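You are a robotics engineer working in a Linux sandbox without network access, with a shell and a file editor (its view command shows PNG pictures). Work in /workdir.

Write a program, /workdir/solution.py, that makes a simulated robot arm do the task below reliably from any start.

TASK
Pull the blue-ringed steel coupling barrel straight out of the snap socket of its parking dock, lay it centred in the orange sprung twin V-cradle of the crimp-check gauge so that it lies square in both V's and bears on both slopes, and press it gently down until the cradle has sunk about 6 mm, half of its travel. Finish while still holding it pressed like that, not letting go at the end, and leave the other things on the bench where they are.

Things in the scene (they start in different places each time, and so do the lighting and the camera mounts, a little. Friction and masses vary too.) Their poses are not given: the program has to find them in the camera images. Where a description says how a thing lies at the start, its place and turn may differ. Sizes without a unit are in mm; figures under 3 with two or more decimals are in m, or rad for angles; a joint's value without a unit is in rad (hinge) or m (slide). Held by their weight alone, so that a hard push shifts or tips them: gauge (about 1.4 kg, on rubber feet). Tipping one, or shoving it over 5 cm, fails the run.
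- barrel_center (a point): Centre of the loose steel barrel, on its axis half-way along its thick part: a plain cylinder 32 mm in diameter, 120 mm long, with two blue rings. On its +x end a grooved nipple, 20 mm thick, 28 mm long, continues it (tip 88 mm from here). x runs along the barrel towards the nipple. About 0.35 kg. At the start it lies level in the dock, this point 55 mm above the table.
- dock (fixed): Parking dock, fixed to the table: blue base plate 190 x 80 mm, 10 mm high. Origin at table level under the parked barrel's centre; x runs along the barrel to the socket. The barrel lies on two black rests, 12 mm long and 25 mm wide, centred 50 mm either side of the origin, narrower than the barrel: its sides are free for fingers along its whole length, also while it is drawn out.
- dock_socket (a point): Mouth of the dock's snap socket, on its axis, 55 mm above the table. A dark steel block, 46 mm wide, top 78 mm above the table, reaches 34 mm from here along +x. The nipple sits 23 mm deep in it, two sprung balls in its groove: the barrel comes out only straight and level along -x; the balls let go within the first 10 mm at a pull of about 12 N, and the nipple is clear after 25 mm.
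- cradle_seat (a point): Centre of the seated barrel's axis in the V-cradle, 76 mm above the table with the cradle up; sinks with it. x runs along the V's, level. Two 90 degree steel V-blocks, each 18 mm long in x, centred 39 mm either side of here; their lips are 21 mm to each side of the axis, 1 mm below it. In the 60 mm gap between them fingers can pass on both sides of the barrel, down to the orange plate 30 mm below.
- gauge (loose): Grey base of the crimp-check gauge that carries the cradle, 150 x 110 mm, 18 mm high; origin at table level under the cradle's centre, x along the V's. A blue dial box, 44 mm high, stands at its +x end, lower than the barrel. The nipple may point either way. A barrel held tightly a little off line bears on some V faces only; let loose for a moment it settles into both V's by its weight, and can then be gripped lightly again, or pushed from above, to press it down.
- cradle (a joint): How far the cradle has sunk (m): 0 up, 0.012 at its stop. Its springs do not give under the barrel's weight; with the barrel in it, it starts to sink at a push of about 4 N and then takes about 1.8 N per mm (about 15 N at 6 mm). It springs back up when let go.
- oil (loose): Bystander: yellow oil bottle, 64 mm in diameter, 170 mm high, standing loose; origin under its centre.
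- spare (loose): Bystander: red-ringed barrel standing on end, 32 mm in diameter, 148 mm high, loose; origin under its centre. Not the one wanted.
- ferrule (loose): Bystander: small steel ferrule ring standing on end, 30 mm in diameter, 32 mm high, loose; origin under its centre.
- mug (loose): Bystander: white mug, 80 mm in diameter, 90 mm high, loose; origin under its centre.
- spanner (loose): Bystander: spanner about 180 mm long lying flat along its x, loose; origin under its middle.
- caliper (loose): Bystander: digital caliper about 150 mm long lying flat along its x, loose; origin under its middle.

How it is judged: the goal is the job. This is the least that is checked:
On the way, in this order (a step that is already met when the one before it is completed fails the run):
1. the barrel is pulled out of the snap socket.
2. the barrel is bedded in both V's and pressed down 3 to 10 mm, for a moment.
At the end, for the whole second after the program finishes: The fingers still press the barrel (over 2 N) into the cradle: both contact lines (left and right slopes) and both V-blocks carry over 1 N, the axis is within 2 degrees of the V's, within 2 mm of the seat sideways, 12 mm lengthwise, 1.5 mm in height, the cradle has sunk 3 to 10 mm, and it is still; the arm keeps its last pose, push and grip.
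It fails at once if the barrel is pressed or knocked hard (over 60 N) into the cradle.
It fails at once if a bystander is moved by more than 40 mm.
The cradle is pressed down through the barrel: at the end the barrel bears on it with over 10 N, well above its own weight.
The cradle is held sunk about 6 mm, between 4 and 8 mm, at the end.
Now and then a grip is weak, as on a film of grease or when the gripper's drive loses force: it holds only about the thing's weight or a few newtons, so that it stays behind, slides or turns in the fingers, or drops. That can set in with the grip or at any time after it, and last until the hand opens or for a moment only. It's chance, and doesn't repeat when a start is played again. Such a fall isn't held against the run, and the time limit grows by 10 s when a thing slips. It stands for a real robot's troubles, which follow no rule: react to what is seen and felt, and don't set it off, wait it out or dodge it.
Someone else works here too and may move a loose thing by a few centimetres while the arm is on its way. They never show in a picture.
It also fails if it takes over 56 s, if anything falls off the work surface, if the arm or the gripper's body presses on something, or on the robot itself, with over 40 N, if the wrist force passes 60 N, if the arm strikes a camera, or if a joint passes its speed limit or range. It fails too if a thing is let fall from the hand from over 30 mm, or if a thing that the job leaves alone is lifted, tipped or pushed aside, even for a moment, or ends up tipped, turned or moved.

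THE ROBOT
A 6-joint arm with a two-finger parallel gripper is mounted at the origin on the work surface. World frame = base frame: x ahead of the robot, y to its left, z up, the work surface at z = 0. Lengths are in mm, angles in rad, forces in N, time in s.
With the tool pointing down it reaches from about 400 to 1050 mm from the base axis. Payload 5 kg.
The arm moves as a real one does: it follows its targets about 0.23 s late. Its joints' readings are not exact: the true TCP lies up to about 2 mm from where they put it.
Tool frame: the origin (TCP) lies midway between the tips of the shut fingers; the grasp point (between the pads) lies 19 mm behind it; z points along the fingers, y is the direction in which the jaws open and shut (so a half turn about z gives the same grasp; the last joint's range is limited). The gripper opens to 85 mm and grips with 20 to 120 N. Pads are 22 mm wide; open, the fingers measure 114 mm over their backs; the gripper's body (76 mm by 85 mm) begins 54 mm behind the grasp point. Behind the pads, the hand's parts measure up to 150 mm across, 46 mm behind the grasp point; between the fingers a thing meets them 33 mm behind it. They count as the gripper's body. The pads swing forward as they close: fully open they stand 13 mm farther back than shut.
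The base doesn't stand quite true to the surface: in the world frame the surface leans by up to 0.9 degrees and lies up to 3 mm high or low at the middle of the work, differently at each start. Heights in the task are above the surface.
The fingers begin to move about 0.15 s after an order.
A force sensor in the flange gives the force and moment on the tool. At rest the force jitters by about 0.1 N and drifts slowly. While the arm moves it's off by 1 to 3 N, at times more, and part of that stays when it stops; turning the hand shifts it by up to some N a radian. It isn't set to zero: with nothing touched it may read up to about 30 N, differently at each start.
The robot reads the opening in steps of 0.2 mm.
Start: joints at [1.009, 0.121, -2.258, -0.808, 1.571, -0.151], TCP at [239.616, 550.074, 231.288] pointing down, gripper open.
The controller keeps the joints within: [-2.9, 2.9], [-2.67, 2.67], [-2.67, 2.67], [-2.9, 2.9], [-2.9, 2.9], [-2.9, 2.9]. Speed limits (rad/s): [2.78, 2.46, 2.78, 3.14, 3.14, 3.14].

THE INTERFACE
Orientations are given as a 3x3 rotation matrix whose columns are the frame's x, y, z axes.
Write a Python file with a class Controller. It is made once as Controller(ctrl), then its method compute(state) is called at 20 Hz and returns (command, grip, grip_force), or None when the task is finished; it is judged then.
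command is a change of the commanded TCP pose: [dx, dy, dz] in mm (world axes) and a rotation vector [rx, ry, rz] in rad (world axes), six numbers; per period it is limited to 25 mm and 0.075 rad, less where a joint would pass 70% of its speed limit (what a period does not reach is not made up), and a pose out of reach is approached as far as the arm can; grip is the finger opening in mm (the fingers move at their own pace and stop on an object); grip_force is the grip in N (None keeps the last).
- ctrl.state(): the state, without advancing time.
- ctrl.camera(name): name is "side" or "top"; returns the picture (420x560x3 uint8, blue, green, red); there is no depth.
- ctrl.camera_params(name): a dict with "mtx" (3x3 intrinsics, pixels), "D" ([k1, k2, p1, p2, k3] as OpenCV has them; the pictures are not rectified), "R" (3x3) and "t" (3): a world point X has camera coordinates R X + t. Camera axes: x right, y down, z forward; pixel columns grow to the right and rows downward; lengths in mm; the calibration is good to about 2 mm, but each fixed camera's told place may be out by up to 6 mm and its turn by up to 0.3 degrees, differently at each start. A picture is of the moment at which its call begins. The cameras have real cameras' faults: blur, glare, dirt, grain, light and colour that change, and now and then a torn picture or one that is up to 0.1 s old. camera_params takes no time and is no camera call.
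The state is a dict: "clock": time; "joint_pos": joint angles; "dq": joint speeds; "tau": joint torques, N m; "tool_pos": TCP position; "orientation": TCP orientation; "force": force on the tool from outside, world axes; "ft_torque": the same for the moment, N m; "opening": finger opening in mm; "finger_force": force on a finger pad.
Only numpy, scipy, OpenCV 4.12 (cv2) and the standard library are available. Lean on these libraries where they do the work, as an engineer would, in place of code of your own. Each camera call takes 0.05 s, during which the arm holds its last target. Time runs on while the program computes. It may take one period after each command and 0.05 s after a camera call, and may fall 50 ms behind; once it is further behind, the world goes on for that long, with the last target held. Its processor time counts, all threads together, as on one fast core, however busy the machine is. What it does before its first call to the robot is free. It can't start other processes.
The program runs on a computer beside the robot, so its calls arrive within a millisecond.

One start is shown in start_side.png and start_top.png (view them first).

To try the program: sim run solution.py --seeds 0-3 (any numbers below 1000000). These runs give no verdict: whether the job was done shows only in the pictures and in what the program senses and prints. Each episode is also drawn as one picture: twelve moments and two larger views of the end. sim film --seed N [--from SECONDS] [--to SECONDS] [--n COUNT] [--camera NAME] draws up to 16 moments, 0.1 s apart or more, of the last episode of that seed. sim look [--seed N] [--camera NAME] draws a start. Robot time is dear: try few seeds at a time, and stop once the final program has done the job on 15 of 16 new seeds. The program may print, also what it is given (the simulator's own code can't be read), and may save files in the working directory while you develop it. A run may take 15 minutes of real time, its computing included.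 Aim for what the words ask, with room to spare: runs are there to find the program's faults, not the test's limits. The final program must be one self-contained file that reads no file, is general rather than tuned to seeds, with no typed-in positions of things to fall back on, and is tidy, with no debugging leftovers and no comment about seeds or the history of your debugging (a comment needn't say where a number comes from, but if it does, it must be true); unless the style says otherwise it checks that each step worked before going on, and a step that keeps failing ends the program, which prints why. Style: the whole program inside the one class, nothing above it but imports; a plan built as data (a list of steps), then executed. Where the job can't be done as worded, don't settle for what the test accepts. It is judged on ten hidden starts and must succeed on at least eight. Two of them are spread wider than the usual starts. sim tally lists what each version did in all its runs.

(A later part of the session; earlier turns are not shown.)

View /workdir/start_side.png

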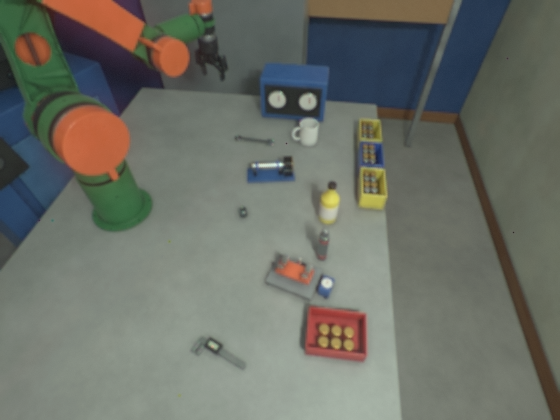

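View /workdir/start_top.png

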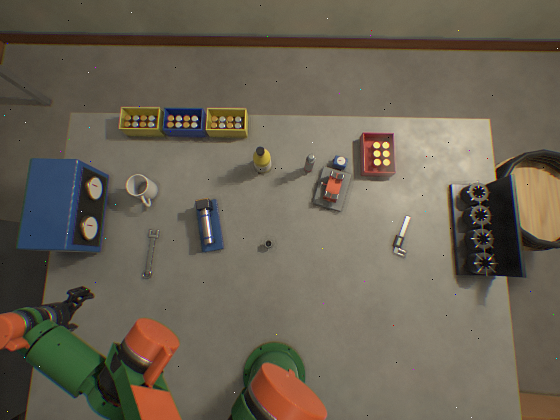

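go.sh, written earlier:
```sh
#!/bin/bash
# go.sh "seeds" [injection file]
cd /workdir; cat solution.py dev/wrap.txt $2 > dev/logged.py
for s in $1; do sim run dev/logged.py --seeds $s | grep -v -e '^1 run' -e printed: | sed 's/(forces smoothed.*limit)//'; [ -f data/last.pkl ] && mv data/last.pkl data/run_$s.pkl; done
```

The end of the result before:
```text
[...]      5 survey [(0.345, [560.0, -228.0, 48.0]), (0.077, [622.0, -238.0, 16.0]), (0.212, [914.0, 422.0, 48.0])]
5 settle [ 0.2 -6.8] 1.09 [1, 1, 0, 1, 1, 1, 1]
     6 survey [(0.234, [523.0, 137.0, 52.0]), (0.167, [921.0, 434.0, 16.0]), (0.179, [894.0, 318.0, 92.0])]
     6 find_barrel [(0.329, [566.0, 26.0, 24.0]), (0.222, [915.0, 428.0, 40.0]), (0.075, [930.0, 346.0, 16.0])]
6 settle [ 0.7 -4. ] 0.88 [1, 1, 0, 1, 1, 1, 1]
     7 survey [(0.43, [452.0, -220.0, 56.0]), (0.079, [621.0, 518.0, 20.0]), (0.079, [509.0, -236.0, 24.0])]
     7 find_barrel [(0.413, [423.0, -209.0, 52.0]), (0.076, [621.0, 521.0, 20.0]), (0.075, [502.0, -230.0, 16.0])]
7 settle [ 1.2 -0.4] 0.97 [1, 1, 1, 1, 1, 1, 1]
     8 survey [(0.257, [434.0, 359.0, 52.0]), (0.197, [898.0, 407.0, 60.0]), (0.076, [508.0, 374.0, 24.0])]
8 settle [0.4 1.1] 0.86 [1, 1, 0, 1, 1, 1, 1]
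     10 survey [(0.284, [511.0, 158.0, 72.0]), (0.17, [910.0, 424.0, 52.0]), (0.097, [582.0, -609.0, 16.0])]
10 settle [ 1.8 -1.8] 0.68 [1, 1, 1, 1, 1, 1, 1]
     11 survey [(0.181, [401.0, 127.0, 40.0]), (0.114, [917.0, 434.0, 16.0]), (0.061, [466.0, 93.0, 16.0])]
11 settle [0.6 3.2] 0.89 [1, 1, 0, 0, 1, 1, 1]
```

```bash
cd /workdir/dev; python3 - <<'E'
from ed import *
rep('''        return match_before > self.GOOD_MATCH and not self._agree(pose, before, 8, 0.1)''','''        along, across, _ = self._axes(before[3]).T @ (pose - before)[:3]
        return match_before > self.GOOD_MATCH and (abs(along) > 7 or abs(across) > 11)''')
rep('''        self.barrel = self._moved(self.dock, 0, self.DOCK_HEIGHT)

    def _reach''','''        self.barrel = self._moved(self.dock, 0, self.DOCK_HEIGHT)
        self.blue_clutter = self._blue_away_from(views[0], docks[0])

    def _reach''')
rep('''        self.gauge_rechecked = False  ''','''        self.blue_clutter = None                        # search cells where blue does not mean the barrel
        self.gauge_rechecked = False  ''')
rep('''    def _ring_pairs(''','''    def _blue_away_from(self, view, dock):
        """The search cells at or next to blue things other than the dock."""
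        blue = cv2.blur(self._flatten(view, view["tint"], 2 * self.RADIUS)[..., 0], (3, 3)) > 0.35
        blue = cv2.dilate(blue.astype(np.uint8), np.ones((7, 7)))
        column, row = (dock[:2] - np.array(self.AREA)[:, 0]) / self.CELL
        return cv2.circle(blue, (int(column), int(row)), int(135 / self.CELL), 0, -1) > 0

    def _ring_pairs(''')
rep('''        rows, columns = np''','''        marks[self.blue_clutter] = 0
        rows, columns = np''')
rep('score < 3 * self.GOOD_RINGS','score < self.GOOD_FIND')
rep('''# ring contrast that counts as seeing the barrel
''','''# ring contrast that counts as seeing the barrel where it is expected
    GOOD_FIND = 0.1                     # the same over both views, for a barrel that could be anywhere
''')
save()
open('inj_f.txt','w').write('''
    def inject(s, out):
        if s.tag == 'lift' and not s.mem: s.mem['x'] = 1; s.hold_tilt -= 0.3; s.hold_offset = 6.0; s.BALANCE = 6.0
        return out
    BALANCE = -18.0
''')
E
cd ..; dev/go.sh 9 dev/inj_f.txt; dev/go.sh "20 21 22 23 24 25"
```

```text
seed 9: ran (49.5 s, 1.3 s of it while the program computed)
  peaks : {'wrist_N': 15.2, 'joint_speed': 0.37}; upsets: ['gauge was moved 22 mm at 34.5 s']
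      0.1 survey [ 547.  -126.8   15.9] [489.8 282.4  23.9]
      9.8 grip err [ 0.1 -0.3] F [-1.6  0.2  4.2] ff 46.4
    11.3 s, step 'pull': the fingers slid along the barrel without a snap; next: regrip.
       along 0.0 contrast 0.038
      19.3 grip err [ 0.1 -0.5] F [1.5 0.7 2.4] ff 28.8
    20.7 s, step 'pull': the fingers slid along the barrel without a snap; next: regrip.
       along 0.0 contrast 0.037
      28.7 grip err [ 0.1 -0.2] F [-1.9  0.2  5.2] ff 58.8
       hold contrast 0.021
    The gauge is seen 22 mm from where it was.
      35.1 aim off/pitch/sag [-16.4  -1.2   1.3]
      41.0 lay rel [-11.1   3.7  57.8] F [ 0.2 -0.8  7.9]
       along 5.0 contrast 0.022
    Done: the cradle is held 6.1 mm down with 15.2 N.
      48.2 press rel [ 1.   3.9 85.5] F [-4.3 -0.1 15. ] j3min -2.54
seed 9 drawn, picture: /workdir/pics/film_27_9.png
seed 20: ran (29.41 s, 1.51 s of it while the program computed)
  peaks : {'wrist_N': 16.83, 'joint_speed': 0.43}; upsets: ['gauge was moved 26 mm at 2.4 s']
      0.1 survey [ 480.9 -174.4    1.2] [519.  224.   27.9]
      9.5 grip err [-0.1  6.9] F [ 0.6 -0.4  6.5] ff 58.7
       hold contrast 0.070
    The gauge is seen 26 mm from where it was.
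      15.9 aim off/pitch/sag [6.  0.  4.8]
      21.2 lay rel [ 6.6  0.5 55.2] F [-0.4  0.7  9.7]
       along -1.0 contrast 0.058
    Done: the cradle is held 6.1 mm down with 14.7 N.
      28.1 press rel [ 0.9  0.6 84.5] F [-5.5  0.9 15.1] j3min -2.61
seed 20 drawn, picture: /workdir/pics/film_28_20.png
seed 21: ran (27.54 s, 1.34 s of it while the program computed)
  peaks : {'wrist_N': 16.35, 'joint_speed': 0.39}
      0.1 survey [616.7 160.3 336.2] [494.2 -47.4 337.7]
      9.5 grip err [-0.6 -1.3] F [ 1.6  1.5 -0.3] ff 59.1
       hold contrast 0.075
      15.3 aim off/pitch/sag [6. 0. 0.]
      19.1 lay rel [ 6.3  0.3 60.8] F [ 1.4 -1.7  9.3]
       along -2.0 contrast 0.052
    Done: the cradle is held 6.1 mm down with 14.9 N.
      26.2 press rel [ 0.6  0.8 89.7] F [-5.  -1.  14.9] j3min -2.58
seed 21 drawn, picture: /workdir/pics/film_29_21.png
seed 22: ran (30.35 s, 0.9 s of it while the program computed)
  peaks : {'wrist_N': 16.04, 'joint_speed': 0.39}
      0.1 survey [ 587.2 -267.9    9. ] [592.1 220.9  19.1]
      10.0 grip err [-0.3  1.9] F [ 0.8 -4.3 -2. ] ff 59.0
       hold contrast 0.059
      16.6 aim off/pitch/sag [  6.  -13.9   6.5]
      21.1 lay rel [10.8  2.1 66.1] F [-0.1 -1.1  8.5]
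       along 2.0 contrast 0.054
    Done: the cradle is held 6.1 mm down with 14.1 N.
      29.1 press rel [ 0.9  2.2 84.4] F [-5.8  0.4 14.3] j3min -2.3
seed 22 drawn, picture: /workdir/pics/film_30_22.png
seed 23: ran (28.67 s, 1.42 s of it while the program computed)
  peaks : {'wrist_N': 15.69, 'joint_speed': 0.28}; upsets: ['gauge was moved 27 mm at 13.7 s']
      0.1 survey [557.2 253.6 337.8] [ 676.9 -175.6  343.9]
      8.9 grip err [2.1 5.2] F [-1.3 -0.4  8.3] ff 58.8
       hold contrast 0.089
    The gauge is seen 27 mm from where it was.
      15.5 aim off/pitch/sag [6.  0.  0.6]
      20.3 lay rel [ 6.4  1.9 63. ] F [ 0.9 -1.1  7.5]
       along -3.0 contrast 0.083
    Done: the cradle is held 6.0 mm down with 14.9 N.
      27.4 press rel [ 0.8  2.2 91.2] F [-5.8  0.  15.4] j3min -2.31
seed 23 drawn, picture: /workdir/pics/film_31_23.png
seed 24: ran (36.38 s, 1.88 s of it while the program computed)
  peaks : {'wrist_N': 15.35, 'joint_speed': 0.42}; upsets: ['gauge was moved 35 mm at 2.6 s']
      0.1 survey [ 4.732e+02 -1.130e+02  3.000e-01] [479.8 121.3 336.6]
      9.7 grip err [ 0.  -1.9] F [0.5 0.6 4.4] ff 59.5
       hold contrast 0.035
    15.5 s, step 'aim': the gauge cannot be made out from the side; next: place again.
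       hold contrast 0.035
      23.9 aim off/pitch/sag [6.  5.7 0. ]
      28.1 lay rel [ 4.8  0.9 60.9] F [-1.1  0.2  9.5]
       along 1.0 contrast 0.035
    Done: the cradle is held 6.1 mm down with 14.3 N.
      35.1 press rel [-9.8  1.4 88. ] F [-2.5 -0.3 14.3] j3min -2.64
seed 24 drawn, picture: /workdir/pics/film_32_24.png
seed 25: ran (28.37 s, 1.12 s of it while the program computed)
  peaks : {'wrist_N': 15.4, 'joint_speed': 0.29}
      0.1 survey [624.9  38.2 352.4] [ 571.4 -207.8   16.6]
      9.6 grip err [0.1 0.4] F [1.  0.1 7.2] ff 59.2
       hold contrast 0.084
      15.3 aim off/pitch/sag [ 6.  11.2  0. ]
      19.6 lay rel [ 3.  -3.1 68. ] F [2.  0.4 8.5]
       along 1.0 contrast 0.080
    Done: the cradle is held 6.1 mm down with 14.3 N.
      27.1 press rel [ 0.6 -3.3 88.4] F [-3.2  2.4 15. ] j3min -2.3
seed 25 drawn, picture: /workdir/pics/film_33_25.png
```

```bash
cd /workdir; python3 dev/pl.py 9 9.2 11.6 2; echo; python3 dev/pl.py 9 19 21 2; echo;  python3 dev/pl.py 9 28.6 30.4 2; cd dev; cat > hold.py <<'E'
from replay import *
T=[]
for s in sys.argv[1:]:
    for c,p,v in views(s):
        if p['tag']=='aim':
            c.hold_tilt=0; of=Controller._fit; rec=[]
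            def f(sh,pose,*a,**k):
                r=of(c,sh,pose,*a,**k); rec.append((pose,r[0])); return r
            c._fit=f; c._check_hold(v); del c._fit
            print(s,[(round(a[4],2),round(b[4],2)) for a,b in rec],round(c.hold_offset,1),round(c.hold_tilt,2),round(c.hold_sag,1))
            u=proj(v,p['st']['tool_pos']+[0,0,5]); T.append(cv2.resize(cv2.getRectSubPix(np.clip(v['image'],0,255).astype(np.uint8),(70,70),(int(u[0])+.5,int(u[1])+.5)),None,fx=5,fy=5,interpolation=2)); cv2.putText(T[-1],s,(5,25),0,1,(0,0,255),2); break
T+=[T[0]*0]*(-len(T)%5)
cv2.imwrite('hold.png',np.vstack([np.hstack(T[i:i+5]) for i in range(0,len(T),5)]))
E
python3 hold.py 1 2 3 5 7 8 9 10 11 20 21 22 23 24 25
```

View /workdir/dev/hold.png

```text
 9.22 grip   [ 530.1 -131.7   37.7] [-0.4 -0.2 -0.7] [-0.9 -0.4 -0.2] 0 30.7 46.0
 9.32 grip   [ 530.1 -131.7   37.6] [-0.4 -0.2 -0.7] [-1.3  0.1  0.4] 0 30.7 46.1
 9.43 grip   [ 530.1 -131.7   37.6] [-0.4 -0.2 -0.6] [-1.4 -0.4  1.3] 0 30.7 46.1
 9.53 grip   [ 530.1 -131.7   37.6] [-0.4 -0.2 -0.6] [-1.5 -0.3  2.1] 0 30.7 46.2
 9.62 grip   [ 530.1 -131.7   37.6] [-0.4 -0.2 -0.6] [-1.6  0.0  2.6] 0 30.7 46.2
 9.72 grip   [ 530.1 -131.7   37.6] [-0.4 -0.2 -0.6] [-1.6  0.2  3.3] 0 30.7 46.3
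 9.82 pull   [ 530.1 -131.7   37.6] [-1.0 -0.2 -0.5] [-1.6  0.2  4.2] 0 30.7 46.4
 9.93 pull   [ 530.1 -131.7   37.6] [-2.2 -0.2 -0.5] [-1.3 -0.2  4.2] 0 30.7 46.4
10.03 pull   [ 530.1 -131.9   37.6] [-3.3 -0.1 -0.5] [ 0.8  1.1  3.1] 0 30.7 46.4
10.12 pull   [ 529.8 -132.3   37.7] [-4.2  0.3 -0.5] [ 0.5  0.2 -0.8] 0 30.7 46.0
10.22 pull   [ 528.6 -132.6   37.6] [-4.1  0.2 -0.4] [ 3.4 -0.3  2.3] 0 30.7 46.3
10.32 pull   [ 526.9 -132.7   37.4] [-3.7 -0.1 -0.2] [ 4.2 -1.3  1.0] 0 30.7 46.5
10.43 pull   [ 525.6 -132.9   37.4] [-3.5 -0.3 -0.2] [ 4.0 -1.2 -0.3] 0 30.7 46.4
10.53 pull   [ 524.4 -133.3   37.5] [-3.5 -0.3 -0.4] [ 3.8 -0.7 -0.9] 0 30.7 46.2
10.62 pull   [ 523.3 -133.6   37.7] [-3.5 -0.3 -0.5] [ 3.7 -0.4 -0.4] 0 30.7 46.0
10.72 pull   [ 522.2 -133.9   37.7] [-3.6 -0.3 -0.5] [ 3.9 -0.5  0.2] 0 30.7 44.5
10.82 pull   [ 521.0 -134.2   37.7] [-3.5 -0.3 -0.5] [ 4.0 -0.1  1.0] 0 30.7 44.5
10.93 pull   [ 519.8 -134.6   37.7] [-3.5 -0.3 -0.5] [ 4.1 -0.1  0.7] 0 30.7 44.5
11.03 pull   [ 518.7 -134.9   37.7] [-3.5 -0.3 -0.5] [ 3.9  0.1  0.1] 0 30.7 44.5
11.12 pull   [ 517.5 -135.2   37.7] [-3.5 -0.3 -0.5] [ 3.3 -0.2  0.5] 0 30.7 44.5
11.22 pull   [ 516.4 -135.6   37.7] [-3.5 -0.3 -0.5] [ 3.8  0.1  0.4] 0 30.7 44.5
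11.32 let_go [ 515.2 -135.9   37.7] [-2.3 -0.3 -0.5] [ 4.1  0.1  0.6] 44 30.7 44.5
11.43 let_go [ 514.2 -136.2   37.7] [-1.3 -0.3 -0.5] [ 3.8 -0.8  0.8] 44 30.7 44.5
11.53 let_go [ 513.4 -136.3   37.5] [-0.4 -0.4 -0.3] [-0.2 -0.5  0.2] 44 43.2 0.0

19.07 grip   [ 530.3 -131.8   37.6] [-0.5 -0.4 -0.6] [-0.2 -0.1  2.4] 0 31.0 28.8
19.18 grip   [ 530.3 -131.8   37.6] [-0.5 -0.3 -0.6] [ 0.7  0.5  2.3] 0 31.0 28.8
19.27 pull   [ 530.2 -131.9   37.6] [-1.1 -0.3 -0.5] [ 1.5  0.7  2.4] 0 31.0 28.8
19.38 pull   [ 530.2 -131.9   37.6] [-2.2 -0.2 -0.5] [ 1.8  0.7  2.1] 0 31.0 28.8
19.48 pull   [ 530.1 -132.2   37.6] [-3.3  0.0 -0.5] [ 1.9  1.0  2.2] 0 31.0 28.8
19.57 pull   [ 529.9 -132.7   37.7] [-4.1  0.4 -0.6] [ 2.4  0.2 -1.0] 0 31.0 28.5
19.68 pull   [ 528.6 -132.9   37.6] [-4.0  0.3 -0.5] [ 3.0 -0.2  1.1] 0 31.0 28.7
19.77 pull   [ 526.8 -133.0   37.2] [-3.5 -0.1 -0.1] [ 3.1 -1.0  0.9] 0 31.2 27.3
19.88 pull   [ 525.4 -133.2   37.2] [-3.3 -0.3 -0.1] [ 3.1 -1.2 -0.6] 0 31.2 27.2
19.98 pull   [ 524.4 -133.5   37.4] [-3.4 -0.3 -0.3] [ 2.8  0.7 -0.8] 0 31.2 27.1
20.07 pull   [ 523.3 -133.8   37.6] [-3.5 -0.3 -0.5] [ 3.1  0.1 -0.3] 0 31.2 27.0
20.18 pull   [ 522.2 -134.2   37.6] [-3.5 -0.3 -0.6] [ 3.5  0.3 -0.2] 0 31.2 27.0
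20.27 pull   [ 521.1 -134.5   37.6] [-3.5 -0.3 -0.6] [ 3.3  0.3 -0.0] 0 31.2 27.0
20.38 pull   [ 519.9 -134.8   37.6] [-3.5 -0.2 -0.5] [ 3.0  0.8 -0.2] 0 31.2 27.0
20.48 pull   [ 518.7 -135.2   37.6] [-3.5 -0.3 -0.5] [ 2.8 -0.6 -0.0] 0 31.2 27.0
20.57 pull   [ 517.6 -135.5   37.6] [-3.5 -0.3 -0.5] [ 2.8 -0.3  0.4] 0 31.2 27.0
20.68 pull   [ 516.4 -135.8   37.6] [-3.5 -0.3 -0.5] [ 3.9  0.2  0.3] 0 31.2 27.0
20.77 let_go [ 515.3 -136.1   37.6] [-2.3 -0.3 -0.5] [ 3.5 -0.3 -0.1] 44 31.2 27.0
20.88 let_go [ 514.2 -136.4   37.6] [-1.2 -0.3 -0.5] [ 3.1 -0.6  0.8] 44 31.2 27.0
20.98 let_go [ 513.5 -136.5   37.5] [-0.5 -0.4 -0.4] [ 1.1 -0.8  0.3] 44 43.3 0.0

28.62 grip   [ 530.3 -131.9   37.7] [-0.5 -0.0 -0.4] [-2.0  0.4  5.1] 0 30.4 58.8
28.73 pull   [ 530.3 -131.9   37.7] [-1.1 -0.0 -0.4] [-1.9  0.2  5.2] 0 30.4 58.8
28.82 pull   [ 530.3 -131.9   37.7] [-2.3  0.0 -0.4] [-1.8  0.5  5.2] 0 30.4 58.8
28.93 pull   [ 530.3 -131.9   37.7] [-3.5  0.0 -0.3] [-2.3  0.5  4.5] 0 30.4 58.8
29.02 pull   [ 530.0 -131.8   37.8] [-4.4 -0.1 -0.4] [ 1.9 -0.4 -0.5] 0 30.4 59.2
29.12 pull   [ 528.8 -132.0   37.9] [-4.5 -0.3 -0.5] [14.0 -2.3 -3.6] 0 30.4 59.5
29.23 pull   [ 528.0 -132.2   38.2] [-4.8 -0.4 -0.9] [13.7 -0.7 -3.9] 0 30.4 59.5
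29.32 pull   [ 526.6 -132.5   38.1] [-5.2 -0.4 -0.8] [ 4.7 -0.8 -3.8] 0 30.4 59.6
29.43 pull   [ 524.9 -132.9   37.8] [-6.0 -0.5 -0.5] [ 1.0 -1.0  1.0] 0 30.4 60.1
29.52 pull   [ 523.2 -133.5   37.8] [-6.7 -0.4 -0.5] [ 2.3 -1.0  0.5] 0 30.4 60.0
29.62 pull   [ 521.0 -134.2   37.9] [-6.9 -0.4 -0.5] [ 3.1 -1.3  0.8] 0 30.4 60.0
29.73 pull   [ 518.6 -134.9   37.9] [-6.9 -0.3 -0.6] [ 2.1 -0.5  0.3] 0 30.4 60.0
29.82 pull   [ 516.1 -135.7   37.8] [-6.8 -0.3 -0.5] [-1.9 -0.6  1.9] 0 30.4 60.1
29.93 pull   [ 513.4 -136.7   37.8] [-6.4 -0.1 -0.4] [ 1.0  0.4  2.6] 0 30.4 60.3
30.02 pull   [ 511.2 -137.3   37.8] [-6.7 -0.1 -0.5] [ 2.0  0.8  1.2] 0 30.4 60.0
30.12 pull   [ 509.0 -137.9   37.9] [-6.8 -0.1 -0.5] [ 1.0  0.5  0.5] 0 30.4 60.0
30.23 pull   [ 506.6 -138.5   37.9] [-6.9 -0.2 -0.5] [ 2.3  0.5  2.2] 0 30.4 60.0
30.32 pull   [ 504.3 -139.2   37.9] [-5.7 -0.2 -0.5] [ 2.4  0.8  1.8] 0 30.4 60.1
1 [(np.float64(0.0), np.float64(0.03))] 6.0 0 1.4
2 [(np.float64(0.0), np.float64(0.06))] 6.0 0 0.0
3 [(np.float64(0.0), np.float64(0.09))] 6.0 0 13.2
5 [(np.float64(-0.1), np.float64(-0.02))] 6.0 0 7.2
7 [(np.float64(0.1), np.float64(0.24))] 6.0 -0.24 18.0
8 [(np.float64(0.0), np.float64(-0.01))] 6.0 0 1.4
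9 [(np.float64(-0.2), np.float64(-0.28))] -16.4 0.28 1.3
10 [(np.float64(0.0), np.float64(0.05))] 6.0 0 0.0
11 [(np.float64(0.0), np.float64(0.2))] 10.4 -0.2 0.0
20 [(np.float64(-0.1), np.float64(0.08))] 6.0 0 4.8
21 [(np.float64(0.1), np.float64(0.05))] 6.0 0 0.0
22 [(np.float64(0.0), np.float64(0.24))] 6.0 -0.24 6.5
23 [(np.float64(0.0), np.float64(0.09))] 6.0 0 0.6
24 [(np.float64(0.1), np.float64(0.0))] 6.0 0 0.0
25 [(np.float64(0.0), np.float64(-0.2))] 6.0 0.2 0.0
```

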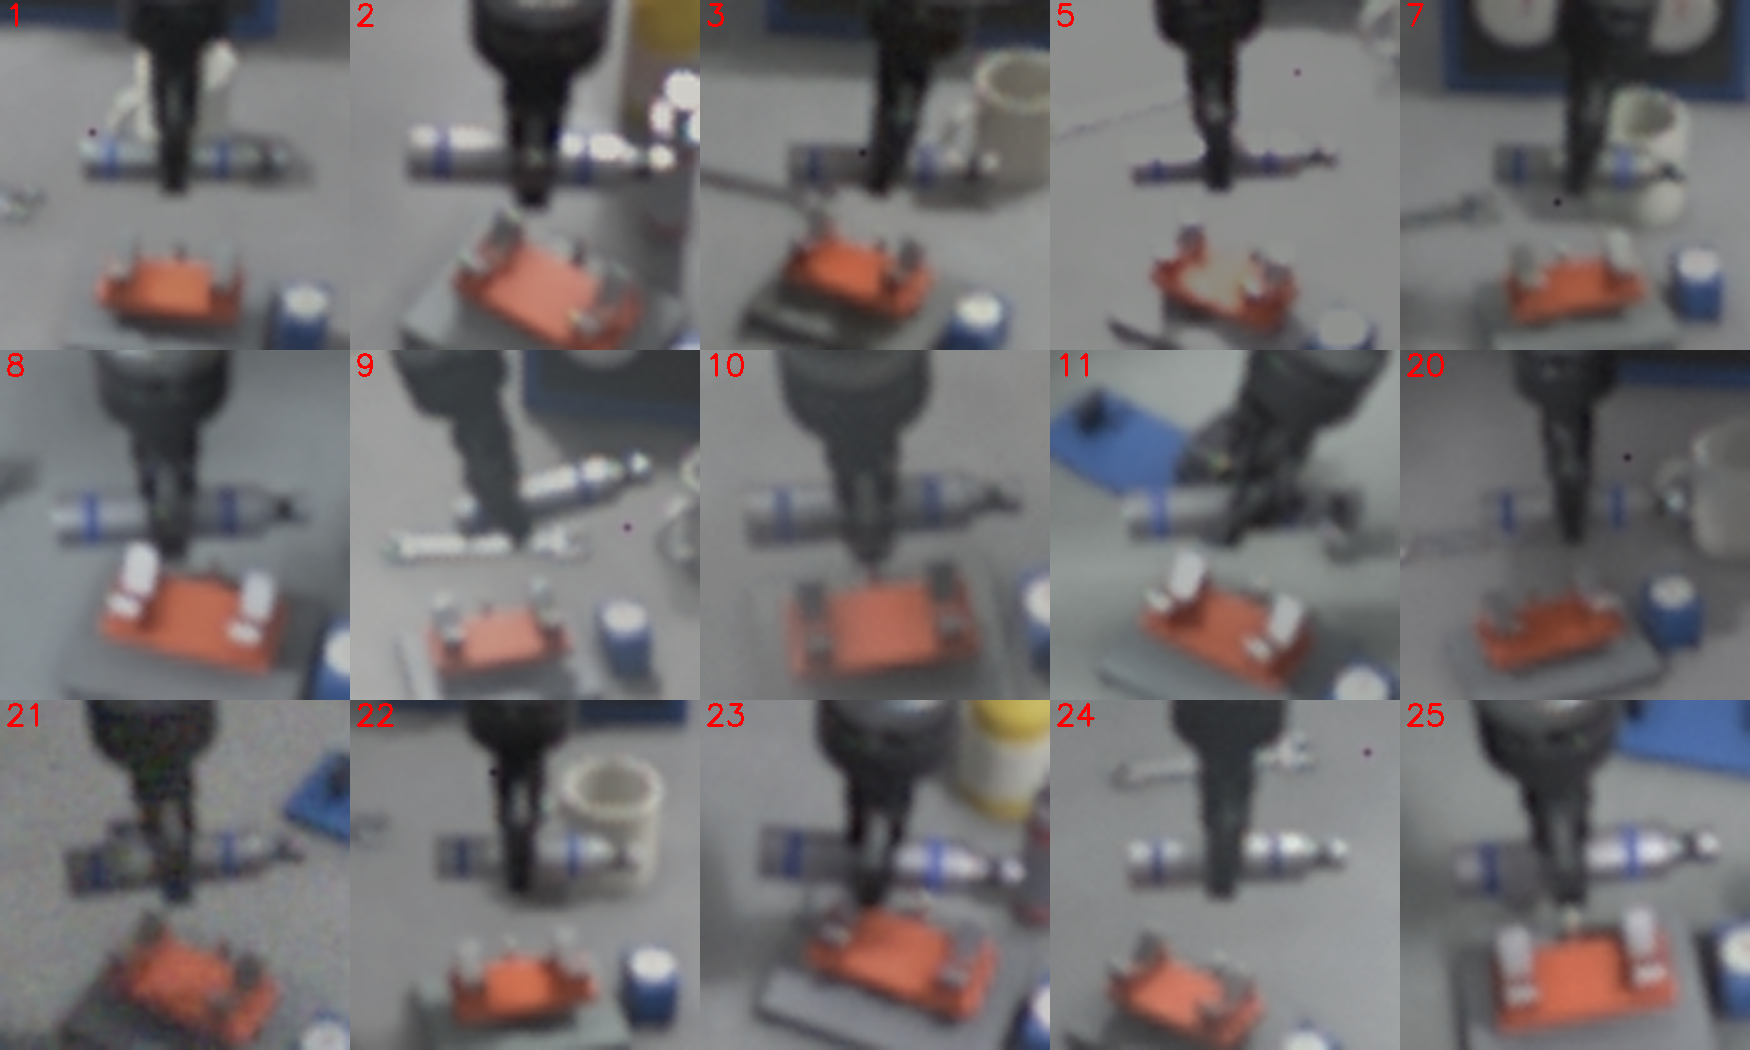

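```bash
cd /workdir/dev; python3 - <<'E'
from ed import *
fn('_check_hold','''
    def _check_hold(self, view):
        """Measure how the barrel sits in the fingers; small differences are the camera's error and are ignored."""
        grasp = self.state["tool_pos"] - self.GRIP_DEPTH * self.orientation[:, 2]
        offset, sag, pitch = holds = np.mgrid[-40:41:2, -16:29:4, -1.2:1.21:0.08].reshape(3, -1)
        centres = grasp + np.c_[-offset * np.cos(pitch), 0 * sag, offset * np.sin(pitch) - sag] @ self._level_axes().T
        contrast = self._ring_contrast(view, centres, self._yaw(), pitch) * (1 - 0.3 * pitch ** 2)
        best = contrast.argmax()
        self.hold_sag = 0.0
        if contrast[best] < self.GOOD_RINGS:
            return
        weights = np.maximum(contrast - 0.6 * contrast[best], 0) * (np.abs(pitch - pitch[best]) < 0.4)
        offset, sag, pitch = np.average(holds, 1, weights)
        if abs(offset - self.hold_offset) > 5:
            self.hold_offset = offset
        if abs(pitch) > 0.13:
            self.hold_tilt = self._carrying_tilt() - pitch
        self.hold_sag = np.clip(sag, 0, self.GRIP_DEPTH)
''')
rep('''        return self.state["finger_force"] < 0.75 * self.LIGHT''','''        return self.state["finger_force"] < 0.8 * self.grip_force''')
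rep('''        self.holding = True
        if self.latched:''','''        if self.latched:''')
rep('''                pose[:3] += error
''','''                pose[:3] += error
        if self._grip_is_weak():
            raise self.Failed(f"the grip reached only {self.state['finger_force']:.0f} N", "close again")
        self.holding = True
''')
rep('''            "regrip":''','''            "close again": [self._let_go] + fetch[1:] + place,
            "regrip":''')
rep('''            pose, _ = self._fit(self.barrel_shape, pose, views, free=range(5))
            if pose[2] < self.RADIUS + 7 and abs(pose[4]) < 0.12:
                pose = np.r_[self._along_ray(top, pose[:3], self.RADIUS), pose[3], 0]
            before, _ = self._fit(self.barrel_shape, pose, [top])
            self.barrel, _ = self._fit(self.barrel_shape, before, [self._look("top")])
            if not self._agree(before, self.barrel, 2.5, 0.1):
                raise self.Failed("the barrel is still rolling", "search")
        yield
''','''            on_bench = np.r_[self._along_ray(top, pose[:3], self.RADIUS), pose[3], 0]
            if self._overlaps_fixture(on_bench):
                fitted, _ = self._fit(self.barrel_shape, pose, views, free=range(5))
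            else:
                pose = on_bench
                fitted, _ = self._fit(self.barrel_shape, pose, [top])
            self.barrel = fitted if self._agree(fitted, pose, 9, 0.2) else pose
            self.barrel[2] = max(self.barrel[2], self.RADIUS)
            yield
            then, now = (self._fit(self.barrel_shape, self.barrel, [view])[0] for view in (top, self._look("top")))
            if not self._agree(then, now, 2.5, 0.1):
                raise self.Failed("the barrel is still rolling", "search")
''')
rep('''    def _seat_from_side(''','''    def _overlaps_fixture(self, pose):
        """Whether a barrel at this pose reaches over the dock or the gauge, and so cannot lie flat on the bench."""
        axis = np.array([self._moved(pose, along)[:3] for along in range(-80, 81, 10)])
        for fixture, shape in ((self.dock, self.dock_shape), (self.gauge, self.gauge_shape)):
            outline = np.vstack([face[1] for face in shape])[:, :2]
            points = ((axis - fixture[:3]) @ self._axes(fixture[3]))[:, :2]
            if ((points > outline.min(0)) & (points < outline.max(0))).all(1).any():
                return True
        return False

    def _seat_from_side(''')
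rep('''        nudges[:, :3] = nudges[:, :3] @ self._axes(pose[3]).T
''','')
rep('HOVER_HEIGHT = 145.0','HOVER_HEIGHT = 155.0')
save()
E
sed 's/abs(pitch) > 0.13/abs(pitch) > 0/; s/hold_offset) > 5/hold_offset) > 0/' ../solution.py > /tmp/solution_t.py; sed 's/from replay import \*/from replay import *\nimport replay; sys.path.insert(0,"\/tmp"); from solution_t import Controller; replay.Controller=Controller/' hold.py > hold2.py; python3 hold2.py 1 2 3 4 5 6 7 8 9 10 11 20 21 22 23 24 25
python3 - <<'E'
from replay import *
for c,p,v in views(24):
    if p['tag']=='aim':
        b,mb=c.gauge_from_side; r=c._search(c.gauge_shape,v,45); print(b,mb,r,c._fit(c.gauge_shape,r,[v]))
E
cd ..; dev/go.sh 12 dev/inj_a.txt; dev/go.sh 13 dev/inj_d.txt; dev/go.sh 14 dev/inj_e.txt
```

```text
1 [] 5.9 -0.0 0.6
2 [] 7.1 -0.07 2.0
3 [] 6.2 0.01 5.2
4 [] 9.7 -0.04 0.6
5 [] 5.7 0.04 6.8
6 [] 1.1 0.02 4.8
7 [] 7.0 -0.03 4.7
8 [] 8.4 -0.04 1.5
9 [] -15.3 0.26 0.0
10 [] 6.6 -0.0 0.0
11 [] 5.4 -0.08 8.5
20 [] 7.1 0.03 0.0
21 [] 5.7 -0.04 0.0
22 [] 3.6 0.04 0.0
23 [] 5.9 0.03 1.9
24 [] 5.4 -0.07 0.0
25 [] 5.5 -0.02 0.0
[480.18486452 117.69063286   0.           5.87977778   0.        ] 0.8746740818023682 [442.        106.          0.          2.7925268   0.       ] (array([450.53941035, 101.20147946,   0.        ,   2.7348103 ,
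         0.        ]), (0.6849663257598877,))
[448.50451655 102.7571972    0.           5.88405207   0.        ] 0.8557463884353638 [442.         106.           0.           5.75958653   0.        ] (array([448.87630892, 102.22733938,   0.        ,   5.88593063,
         0.        ]), (0.8528881072998047,))
seed 12: stopped at 42.37 s: the force at the wrist passed 60 N (42.37 s, 1.38 s of it while the program computed)
  peaks : {'wrist_N': 60.44, 'joint_speed': 0.29}
      0.1 survey [ 561.7 -242.6  341.4] [451.2 315.1 337.7]
      10.0 grip err [-0.3 -0.8] F [-0.3 -0.1  0.9] ff 7.0
    11.4 s, step 'pull': the fingers slid along the barrel without a snap; next: regrip.
       along 2.0 contrast 0.105
      19.5 grip err [-0.4 -1. ] F [-0.2  1.   0.1] ff 6.3
    21.1 s, step 'pull': the fingers slid along the barrel without a snap; next: regrip.
       along 2.0 contrast 0.103
      29.2 grip err [-0.3 -0.9] F [-1.9  0.1  6.3] ff 58.7
    33.9 s, step 'carry': the barrel has slipped out of the fingers; next: search.
       cand 0.249 [546.22 221.82  16.     3.25   0.  ]
       cand 0.078 [656.06 469.68  56.     1.47   0.  ]
       cand 0.059 [ 5.6328e+02  2.4160e+02  5.6000e+01  1.4700e+00 -1.0000e-01]
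      38.2 find_barrel open False [547.4 222.6  16.  184.   -0.9]
    42.3 s, step 'reach': the fingers came down on something; next: search.
seed 12 drawn, picture: /workdir/pics/film_34_12.png
seed 13: stopped at 56.00 s: out of time (56.0 s, 2.04 s of it while the program computed)
  peaks : {'wrist_N': 21.15, 'joint_speed': 0.29}; upsets: ['gauge was moved 32 mm at 2.5 s']
      0.1 survey [ 628.2 -115.5  346.3] [644.9 232.6 331.3]
      9.9 grip err [-0.  -0.2] F [-1.3  0.   7.9] ff 58.6
       hold contrast 0.048
    16.0 s, step 'aim': the gauge cannot be made out from the side; next: place again.
       hold contrast 0.029
      24.1 aim off/pitch/sag [6.  0.  0.1]
    25.1 s, step 'lay': the barrel has slipped out of the fingers; next: search.
       cand 0.157 [718.   351.36  16.     4.19   0.  ]
       cand 0.081 [668.27 539.23  16.     3.87   0.  ]
       cand 0.047 [ 6.7885e+02 -1.2664e+02  5.2000e+01  3.6700e+00  1.0000e-01]
      29.8 find_barrel open False [715.7 350.4  16.  243.6   0. ]
      41.2 grip err [-0.  -0.2] F [0.3 0.2 8.7] ff 58.7
       hold contrast 0.041
      45.3 aim off/pitch/sag [-0.   0.   4.4]
      50.0 lay rel [ 1.3 -0.8 63.9] F [1.  4.3 8.1]
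       along -4.0 contrast 0.044
seed 13 drawn, picture: /workdir/pics/film_35_13.png
seed 14: ran (48.93 s, 1.27 s of it while the program computed)
  peaks : {'wrist_N': 16.5, 'joint_speed': 0.25}
      0.1 survey [ 644.5 -136.3   20.7] [506.  109.6  12.2]
      9.9 grip err [ 0.5 -1.2] F [-0.5  0.7 11.6] ff 58.4
    13.6 s, step 'carry': the barrel has slipped out of the fingers; next: search.
       cand 0.243 [ 772.62 -262.     24.      3.98    0.  ]
       cand 0.093 [9.2306e+02 5.1445e+02 3.2000e+01 6.3000e-01 0.0000e+00]
       cand 0.087 [9.2351e+02 4.6802e+02 4.0000e+01 5.8600e+00 1.0000e-01]
      18.2 find_barrel open False [ 775.4 -263.4   16.   231.2    0. ]
      30.6 grip err [ 0.5 -1.2] F [ 3.4 -1.8  8.2] ff 58.5
       hold contrast 0.065
      35.6 aim off/pitch/sag [-0.   0.   5.5]
      40.2 lay rel [ 0.5 -0.4 60.7] F [-1.   1.5  9.4]
       along -2.0 contrast 0.068
    Done: the cradle is held 6.1 mm down with 14.4 N.
      47.6 press rel [ 0.5 -0.4 85.3] F [-6.3  0.1 14.3] j3min -2.52
seed 14 drawn, picture: /workdir/pics/film_36_14.png
```

```bash
cd /workdir/dev; python3 pl.py 12 41.3 43 1 2>&1 | tail -22; python3 - <<'E'
from replay import *
for c,p,v in views(13):
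    if p['tag']=='aim':
        b,mb=c.gauge_from_side; r=c._search(c.gauge_shape,v,45); print(b,mb,r,c._fit(c.gauge_shape,r,[v]))
E
```

View /workdir/pics/film_34_12.png

```text
Traceback (most recent call last):
  File "/workdir/dev/pl.py", line 3, in <module>
    L,_=pickle.load(open('/workdir/data/run_%s.pkl'%sys.argv[1],'rb')); a,b,k=map(float,sys.argv[2:5])
                    ~~~~^^^^^^^^^^^^^^^^^^^^^^^^^^^^^^^^^^^^^^^^^^^^^
FileNotFoundError: [Errno 2] No such file or directory: '/workdir/data/run_12.pkl'
[644.98062101 230.67584333   0.           5.76244511   0.        ] 0.8845199346542358 [618.         206.           0.           2.61799388   0.        ] (array([627.40106583, 202.27758217,   0.        ,   2.60273002,
         0.        ]), (0.6544529795646667,))
[627.41203785 204.11451662   0.           5.76856624   0.        ] 0.8740190863609314 [618.         206.           0.           2.61799388   0.        ] (array([627.78482756, 202.79290553,   0.        ,   2.61976461,
         0.        ]), (0.6771659851074219,))
[627.41203785 204.11451662   0.           5.76856624   0.        ] 0.8740190863609314 [618.         206.           0.           2.61799388   0.        ] (array([627.9115651 , 202.9950318 ,   0.        ,   2.61191167,
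         0.        ]), (0.6783993244171143,))
```

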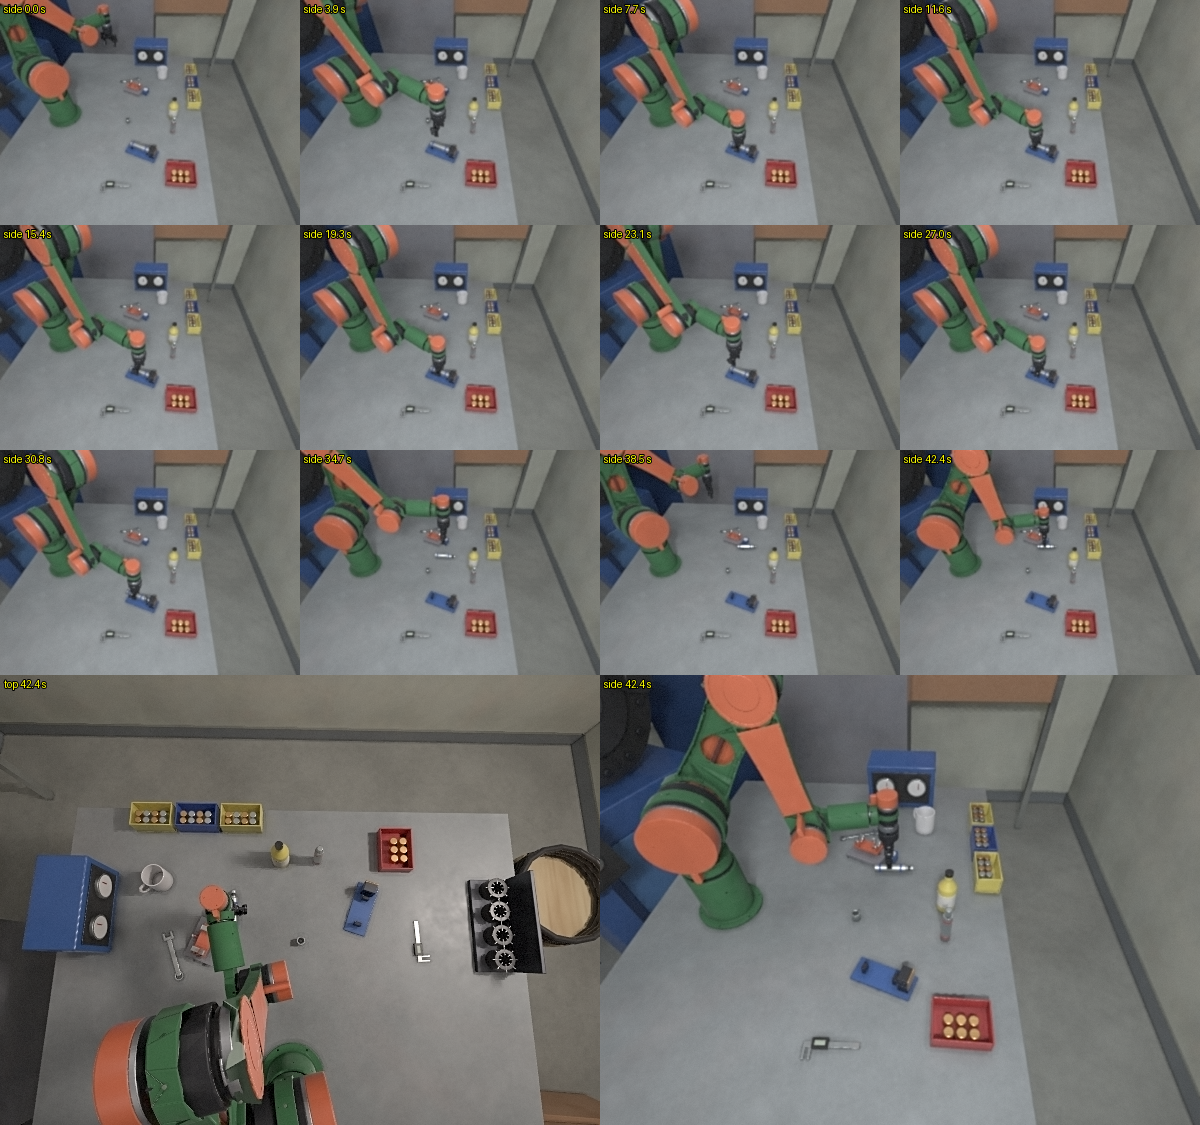

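```bash
cd /workdir/dev; python3 - <<'E'
from ed import *
fn('_reach','''
    def _reach(self):
        """Lower the open fingers on both sides of the barrel, at its centre of mass if its direction is known."""
        yaw = self._hand_yaw(self.barrel)
        sense = np.cos(yaw - self.barrel[3])
        along, draw = (self.BALANCE, self.DRAW) if self.lies_in == "dock" else (0, 0)
        if self.lies_in == "open":
            along = min(range(-36, 37, 4), key=lambda x: 4 * max(self._floors(self._moved(self.barrel, x))) + abs(x))
        grasp = self._moved(self.barrel, along)
        if self.lies_in == "open" and max(self._floors(grasp)) > grasp[2] + 5:
            raise self.Failed("there is no room for the fingers beside the barrel", "search")
        tilt = max(self._lean(self._moved(grasp, -draw), yaw), self._lean(self.gauge, self._hand_yaw(self.gauge)), key=abs)
        self.hold_offset, self.hold_tilt = sense * along, tilt - sense * self.barrel[4]
        self.opening = {"dock": 64.0, "cradle": 46.0, "open": 54.0}[self.lies_in]
        yield from self._travel(grasp[:3] + 28 * self.UP, yaw, tilt)
        yield from self._tare()
        goal = grasp[:3] + self.GRIP_DEPTH * self.orientation[:, 2]
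        if self.lies_in == "open":
            yield from self._straddle(grasp, goal)
        else:
            yield from self._move(goal, speed=60, limit=10)
        yield from self._wait(0.4)
''')
fn('_overlaps_fixture','''
    def _height_under(self, pose, half_length, y0, y1):
        """The highest part of the dock or the gauge under a rectangle in a pose's frame; 0 for the bare bench."""
        patch = np.array(list(product(np.linspace(-half_length, half_length, 15), np.linspace(y0, y1, 15), (0,))))
        patch = patch @ self._axes(pose[3]).T + pose[:3]
        height = 0.0
        for fixture, shape in ((self.dock, self.empty_dock_shape), (self.gauge, self.gauge_shape)):
            points = ((patch - fixture[:3]) @ self._axes(fixture[3]))[:, None, :2]
            low, high = (np.array([bound(face[1], 0) for face in shape]) for bound in (np.min, np.max))
            under = ((points > low[:, :2]) & (points < high[:, :2])).all(2).any(0)
            height = high[under, 2].max(initial=height)
        return height

    def _floors(self, pose):
        """How low the dock and the gauge let the fingertips go at a grasp pose, on its -y and on its +y side."""
        return [max(self._height_under(pose, half_x, 0, side * half_y) - near for half_x, half_y, near, _ in self.HAND)
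                for side in (-1, 1)]
''')
rep('if self._overlaps_fixture(on_bench):','if self._height_under(on_bench, 75, -2, 2) > 0:')
rep('HAND = ((13, 32, 0, 40),','HAND = ((16, 44, 0, 40),')
rep('''        self.dock_shape = self._dock_shape()''','''        self.dock_shape = self._dock_shape(self._barrel_shape(self.DOCK_HEIGHT, nipple_ends=(1,)))
        self.empty_dock_shape = self._dock_shape([])''')
rep('def _dock_shape(self)','def _dock_shape(self, barrel)')
rep('''                + self._barrel_shape(self.DOCK_HEIGHT, nipple_ends=(1,))
                + self''','''                + barrel + self''')
rep('''                 + self._box("orange"''','''                 + self._prism("post", [(x, 45 + y, 18) for x, y in ((-4, -4), (4, -4), (4, 4), (-4, 4))], (0, 0, 36))
                 + self._box("orange"''')
rep('''    def _feel_down(''','''    def _straddle(self, grasp, goal):
        """Feel for the bench beside a loose barrel, first drawing it away from an edge that it lies against."""
        right, left = self._floors(grasp)
        if abs(left - right) > 5 and max(left, right) > goal[2] + 5:
            yield from self._touch(goal[:2], max(left, right))
            away = np.sign(right - left) * self._axes(grasp[3])[:, 1]
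            yield from self._move(self.position + 3 * self.UP)
            yield from self._move(self.position + 36 * away, speed=35, limit=15)
            goal = goal + 30 * away
        yield from self._touch(goal[:2], max(goal[2] + 2, min(left, right)))
        yield from self._move(self.position + 6 * self.UP)      # room for the pads to swing forward

    def _touch(self, place, height):
        """Set the open fingertips down on a surface that is expected near the given height."""
        yield from self._move(np.r_[place, height + 9], speed=30, limit=8)
        yield from self._wait(0.2)
        if (yield from self._feel_down(height - 11, speed=5)):
            self.position[2] = self.state["tool_pos"][2]

    def _feel_down(''')
rep('''        pose, (match,) = self._fit(self.gauge_shape, self._search(self.gauge_shape, view, 45), [view])
''','''        rough = self._search(self.gauge_shape, view, 45)
        rough[3] = self._hand_yaw(rough, near=before[3])        # from the side its two ends are easily confused
        pose, (match,) = self._fit(self.gauge_shape, rough, [view])
''')
rep('''        for view in views:
            rough, _ = self._fit(shape, self._search(shape, view, height), [view])
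''','''        for flip, view in product((0, np.pi), views):
            rough, _ = self._fit(shape, self._search(shape, view, height) + (0, 0, 0, flip, 0), [view])
''')
rep('TRIES = 4','TRIES = 5'); rep('NEAREST = 478.0','NEAREST = 485.0')
save()
for n in 'abcde':
    t=open(f'inj_{n}.txt').read().replace('return False',"return 't' not in s.mem and super()._grip_is_weak() or 't' in s.mem and s.state['clock'] > s.mem['t'] + 3 and super()._grip_is_weak()"); open(f'inj_{n}.txt','w').write(t)
w=open('wrap.txt').read().replace("len(s.log) % 60 == 0)","len(s.log) % 20 == 0)"); open('wrap.txt','w').write(w)
E
cd ..; dev/go.sh "12 21" dev/inj_a.txt; dev/go.sh "30 31 32 33 34 35"
```

```text
seed 12: ran (31.39 s, 3.94 s of it while the program computed)
  peaks : {'wrist_N': 15.77, 'joint_speed': 0.29}
      0.1 survey [ 561.7 -242.6  341.4] [451.2 315.2 337.7]
      9.9 grip err [-0.3 -0.8] F [-0.3  0.   1.1] ff 59.3
    14.7 s, step 'carry': the barrel has slipped out of the fingers; next: search.
       cand 0.275 [5.4119e+02 2.2146e+02 2.0000e+01 1.0000e-01 0.0000e+00]
       cand 0.078 [655.05 468.07  60.     1.47   0.  ]
       cand 0.056 [584.94 252.3   20.     1.78   0.  ]
      18.9 find_barrel open False [541.2 225.   16.    2.7   0. ]
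    18.9 s, step 'reach': there is no room for the fingers beside the barrel; next: search.
       cand 0.281 [5.4119e+02 2.2146e+02 2.0000e+01 1.0000e-01 0.0000e+00]
       cand 0.081 [657.07 471.29  52.     1.47   0.  ]
       cand 0.054 [584.2  251.47  24.     1.78   0.  ]
      21.6 find_barrel open False [541.2 225.   16.    2.7   0. ]
    21.6 s, step 'reach': there is no room for the fingers beside the barrel; next: search.
       cand 0.276 [5.4119e+02 2.2146e+02 2.0000e+01 1.0000e-01 0.0000e+00]
       cand 0.078 [657.07 471.29  52.     1.47   0.  ]
       cand 0.061 [ 5.6328e+02  2.4160e+02  5.6000e+01  1.4700e+00 -1.0000e-01]
      24.4 find_barrel open False [541.1 225.   16.    2.7   0. ]
    24.4 s, step 'reach': there is no room for the fingers beside the barrel; next: search.
       cand 0.275 [5.4119e+02 2.2146e+02 2.0000e+01 1.0000e-01 0.0000e+00]
       cand 0.077 [664.48 471.29  52.     1.68   0.  ]
       cand 0.054 [584.94 252.3   20.     1.78   0.  ]
      27.1 find_barrel open False [541.1 225.   16.    2.7   0. ]
    27.1 s, step 'reach': there is no room for the fingers beside the barrel; next: search.
       cand 0.281 [5.4119e+02 2.2146e+02 2.0000e+01 1.0000e-01 0.0000e+00]
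       cand 0.079 [657.07 471.29  52.     1.47   0.  ]
       cand 0.056 [ 5.6328e+02  2.4160e+02  5.6000e+01  1.4700e+00 -1.0000e-01]
      29.7 find_barrel open False [541.2 225.   16.    2.6   0. ]
    Giving up: step 'reach' failed 5 times, last because there is no room for the fingers beside the barrel.
seed 12 drawn, picture: /workdir/pics/film_37_12.png
seed 21: ran (51.07 s, 1.47 s of it while the program computed)
  peaks : {'wrist_N': 28.9, 'joint_speed': 0.44}
      0.1 survey [616.6 160.2 336.2] [494.2 -47.4 337.7]
      9.3 grip err [-0.6 -1.3] F [ 1.6  2.  -0.4] ff 59.2
    14.0 s, step 'carry': the barrel has slipped out of the fingers; next: search.
       cand 0.293 [588.64 106.    16.     5.76   0.  ]
       cand 0.092 [629.68 602.54  60.     1.36   0.  ]
       cand 0.082 [677.64 495.96  16.     4.4    0.  ]
      18.4 find_barrel open False [587.6 103.5  16.  331.1   0. ]
      34.8 grip err [-0.6 -1.3] F [1.3 1.5 5. ] ff 58.8
       hold contrast 0.057
      38.6 aim off/pitch/sag [0.  0.  3.3]
      42.8 lay rel [ 0.7 -0.4 66.2] F [-2.1  1.9  9.6]
       along -1.0 contrast 0.063
    Done: the cradle is held 6.1 mm down with 14.7 N.
      49.8 press rel [ 0.6  0.1 90.1] F [-5.  -1.1 14.7] j3min -2.58
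seed 21 drawn, picture: /workdir/pics/film_38_21.png
seed 30: ran (28.1 s, 0.85 s of it while the program computed)
  peaks : {'wrist_N': 16.18, 'joint_speed': 0.4}
      0.1 survey [450.  267.5   5.5] [ 609.5 -121.6  337.7]
      8.4 grip err [-0.4  4.4] F [-0.5 -0.  11. ] ff 58.3
       hold contrast 0.072
      14.9 aim off/pitch/sag [6.  0.  4.1]
      19.4 lay rel [ 6.7 -0.7 63.3] F [-1.6  0.6  9.1]
       along -2.0 contrast 0.100
    Done: the cradle is held 6.1 mm down with 14.9 N.
      26.8 press rel [ 0.8 -0.3 86.9] F [-5.3 -0.  15.5] j3min -2.56
seed 30 drawn, picture: /workdir/pics/film_39_30.png
seed 31: ran (31.05 s, 1.45 s of it while the program computed)
  peaks : {'wrist_N': 15.81, 'joint_speed': 0.26}; upsets: ['gauge was moved 18 mm at 2.6 s']
      0.1 survey [ 550.  -355.2   -2. ] [491.6 270.2 341.6]
      10.6 grip err [0.  0.3] F [-1.6 -0.   7.5] ff 58.6
       hold contrast 0.042
    The gauge is seen 16 mm from where it was.
      17.8 aim off/pitch/sag [6.  0.  0.2]
      22.4 lay rel [ 6.4  1.4 61.9] F [-1.4 -0.2  7.9]
       along 2.0 contrast 0.027
    Done: the cradle is held 6.0 mm down with 15.3 N.
      29.8 press rel [ 0.5  2.1 87.9] F [-3.9 -3.  15.3] j3min -2.4
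seed 31 drawn, picture: /workdir/pics/film_40_31.png
seed 32: ran (30.28 s, 3.23 s of it while the program computed)
  peaks : {'wrist_N': 16.67, 'joint_speed': 0.27}
      0.1 survey [631.  -70.4 349.7] [611.2 124.7   9.9]
      11.6 grip err [-1.1 -6.2] F [-1.3 -1.   4.7] ff 58.7
       hold contrast 0.040
      17.0 aim off/pitch/sag [6. 0. 0.]
      22.0 lay rel [ 6.7 -1.9 58.9] F [-0.2  6.2  8. ]
       along -1.0 contrast 0.051
    Done: the cradle is held 6.1 mm down with 14.5 N.
      29.0 press rel [ 0.8 -1.6 88.5] F [-5.9  0.8 15.5] j3min -2.28
seed 32 drawn, picture: /workdir/pics/film_41_32.png
seed 33: stopped at 56.00 s: out of time (56.0 s, 4.25 s of it while the program computed)
  peaks : {'wrist_N': 18.26, 'joint_speed': 0.31}; upsets: ['gauge was moved 18 mm at 14.9 s']
      0.1 survey [ 566.3 -169.3  345.9] [477.1 322.2   1.9]
      9.6 grip err [0.4 1.6] F [ 1.  -3.8  1. ] ff 60.1
       hold contrast 0.028
    The gauge is seen 25 mm from where it was.
      16.1 aim off/pitch/sag [6. 0. 0.]
      19.8 lay rel [ 6.4  0.4 69.2] F [-0.1  2.1  8.9]
       along 8.0 contrast 0.012
    21.8 s, step 'settle': the barrel lies 8 mm off centre; next: regrip.
       along 8.0 contrast 0.012
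    25.9 s, step 'reach': the fingers came down on something; next: search.
       cand 0.289 [504.72 327.97  76.     0.     0.  ]
       cand 0.115 [586.   530.    16.     4.71   0.  ]
       cand 0.096 [576.52 604.94  24.     1.78   0.  ]
      31.9 find_barrel open False [ 5.060e+02  3.251e+02  7.530e+01  2.000e-01 -5.000e+00]
      44.4 grip err [0.4 1.6] F [-2.5  3.3  4.7] ff 58.7
       hold contrast 0.016
    The gauge is seen 14 mm from where it was.
      47.2 aim off/pitch/sag [ 0.  -2.7  0. ]
    49.0 s, step 'lay': the gauge is no longer under the barrel; next: place again.
       hold contrast 0.022
      55.6 aim off/pitch/sag [ 0.  -2.7  0. ]
seed 33 drawn, picture: /workdir/pics/film_42_33.png
seed 34: ran (28.74 s, 0.94 s of it while the program computed)
  peaks : {'wrist_N': 15.34, 'joint_speed': 0.28}
      0.1 survey [616.9 118.3   8.5] [ 659.4 -198.7   23.2]
      9.0 grip err [-0.5  3.2] F [-2.   0.3  8.5] ff 58.5
       hold contrast 0.109
      15.0 aim off/pitch/sag [6.  0.  0.7]
      19.7 lay rel [ 6.9 -1.  58.2] F [1.1 1.1 8.1]
       along -1.0 contrast 0.073
    Done: the cradle is held 6.0 mm down with 14.8 N.
      27.4 press rel [ 0.7 -1.3 83.6] F [-3.2  2.9 15.7] j3min -2.3
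seed 34 drawn, picture: /workdir/pics/film_43_34.png
seed 35: ran (31.37 s, 1.38 s of it while the program computed)
  peaks : {'wrist_N': 15.86, 'joint_speed': 0.34}; upsets: ['gauge was moved 22 mm at 2.6 s']
      0.1 survey [ 425.4 -355.3   25.4] [623.  124.6  23.4]
      10.4 grip err [-0.3  0.5] F [-0.   0.3  3.8] ff 58.9
       hold contrast 0.080
    The gauge is seen 24 mm from where it was.
      17.3 aim off/pitch/sag [6.  0.  4.6]
      22.7 lay rel [ 7.2  1.6 61.8] F [-0.5 -1.6  9.1]
       along 1.0 contrast 0.064
    Done: the cradle is held 6.1 mm down with 14.5 N.
      30.1 press rel [ 1.   1.5 88.3] F [-5.   1.4 14.5] j3min -2.45
seed 35 drawn, picture: /workdir/pics/film_44_35.png
```

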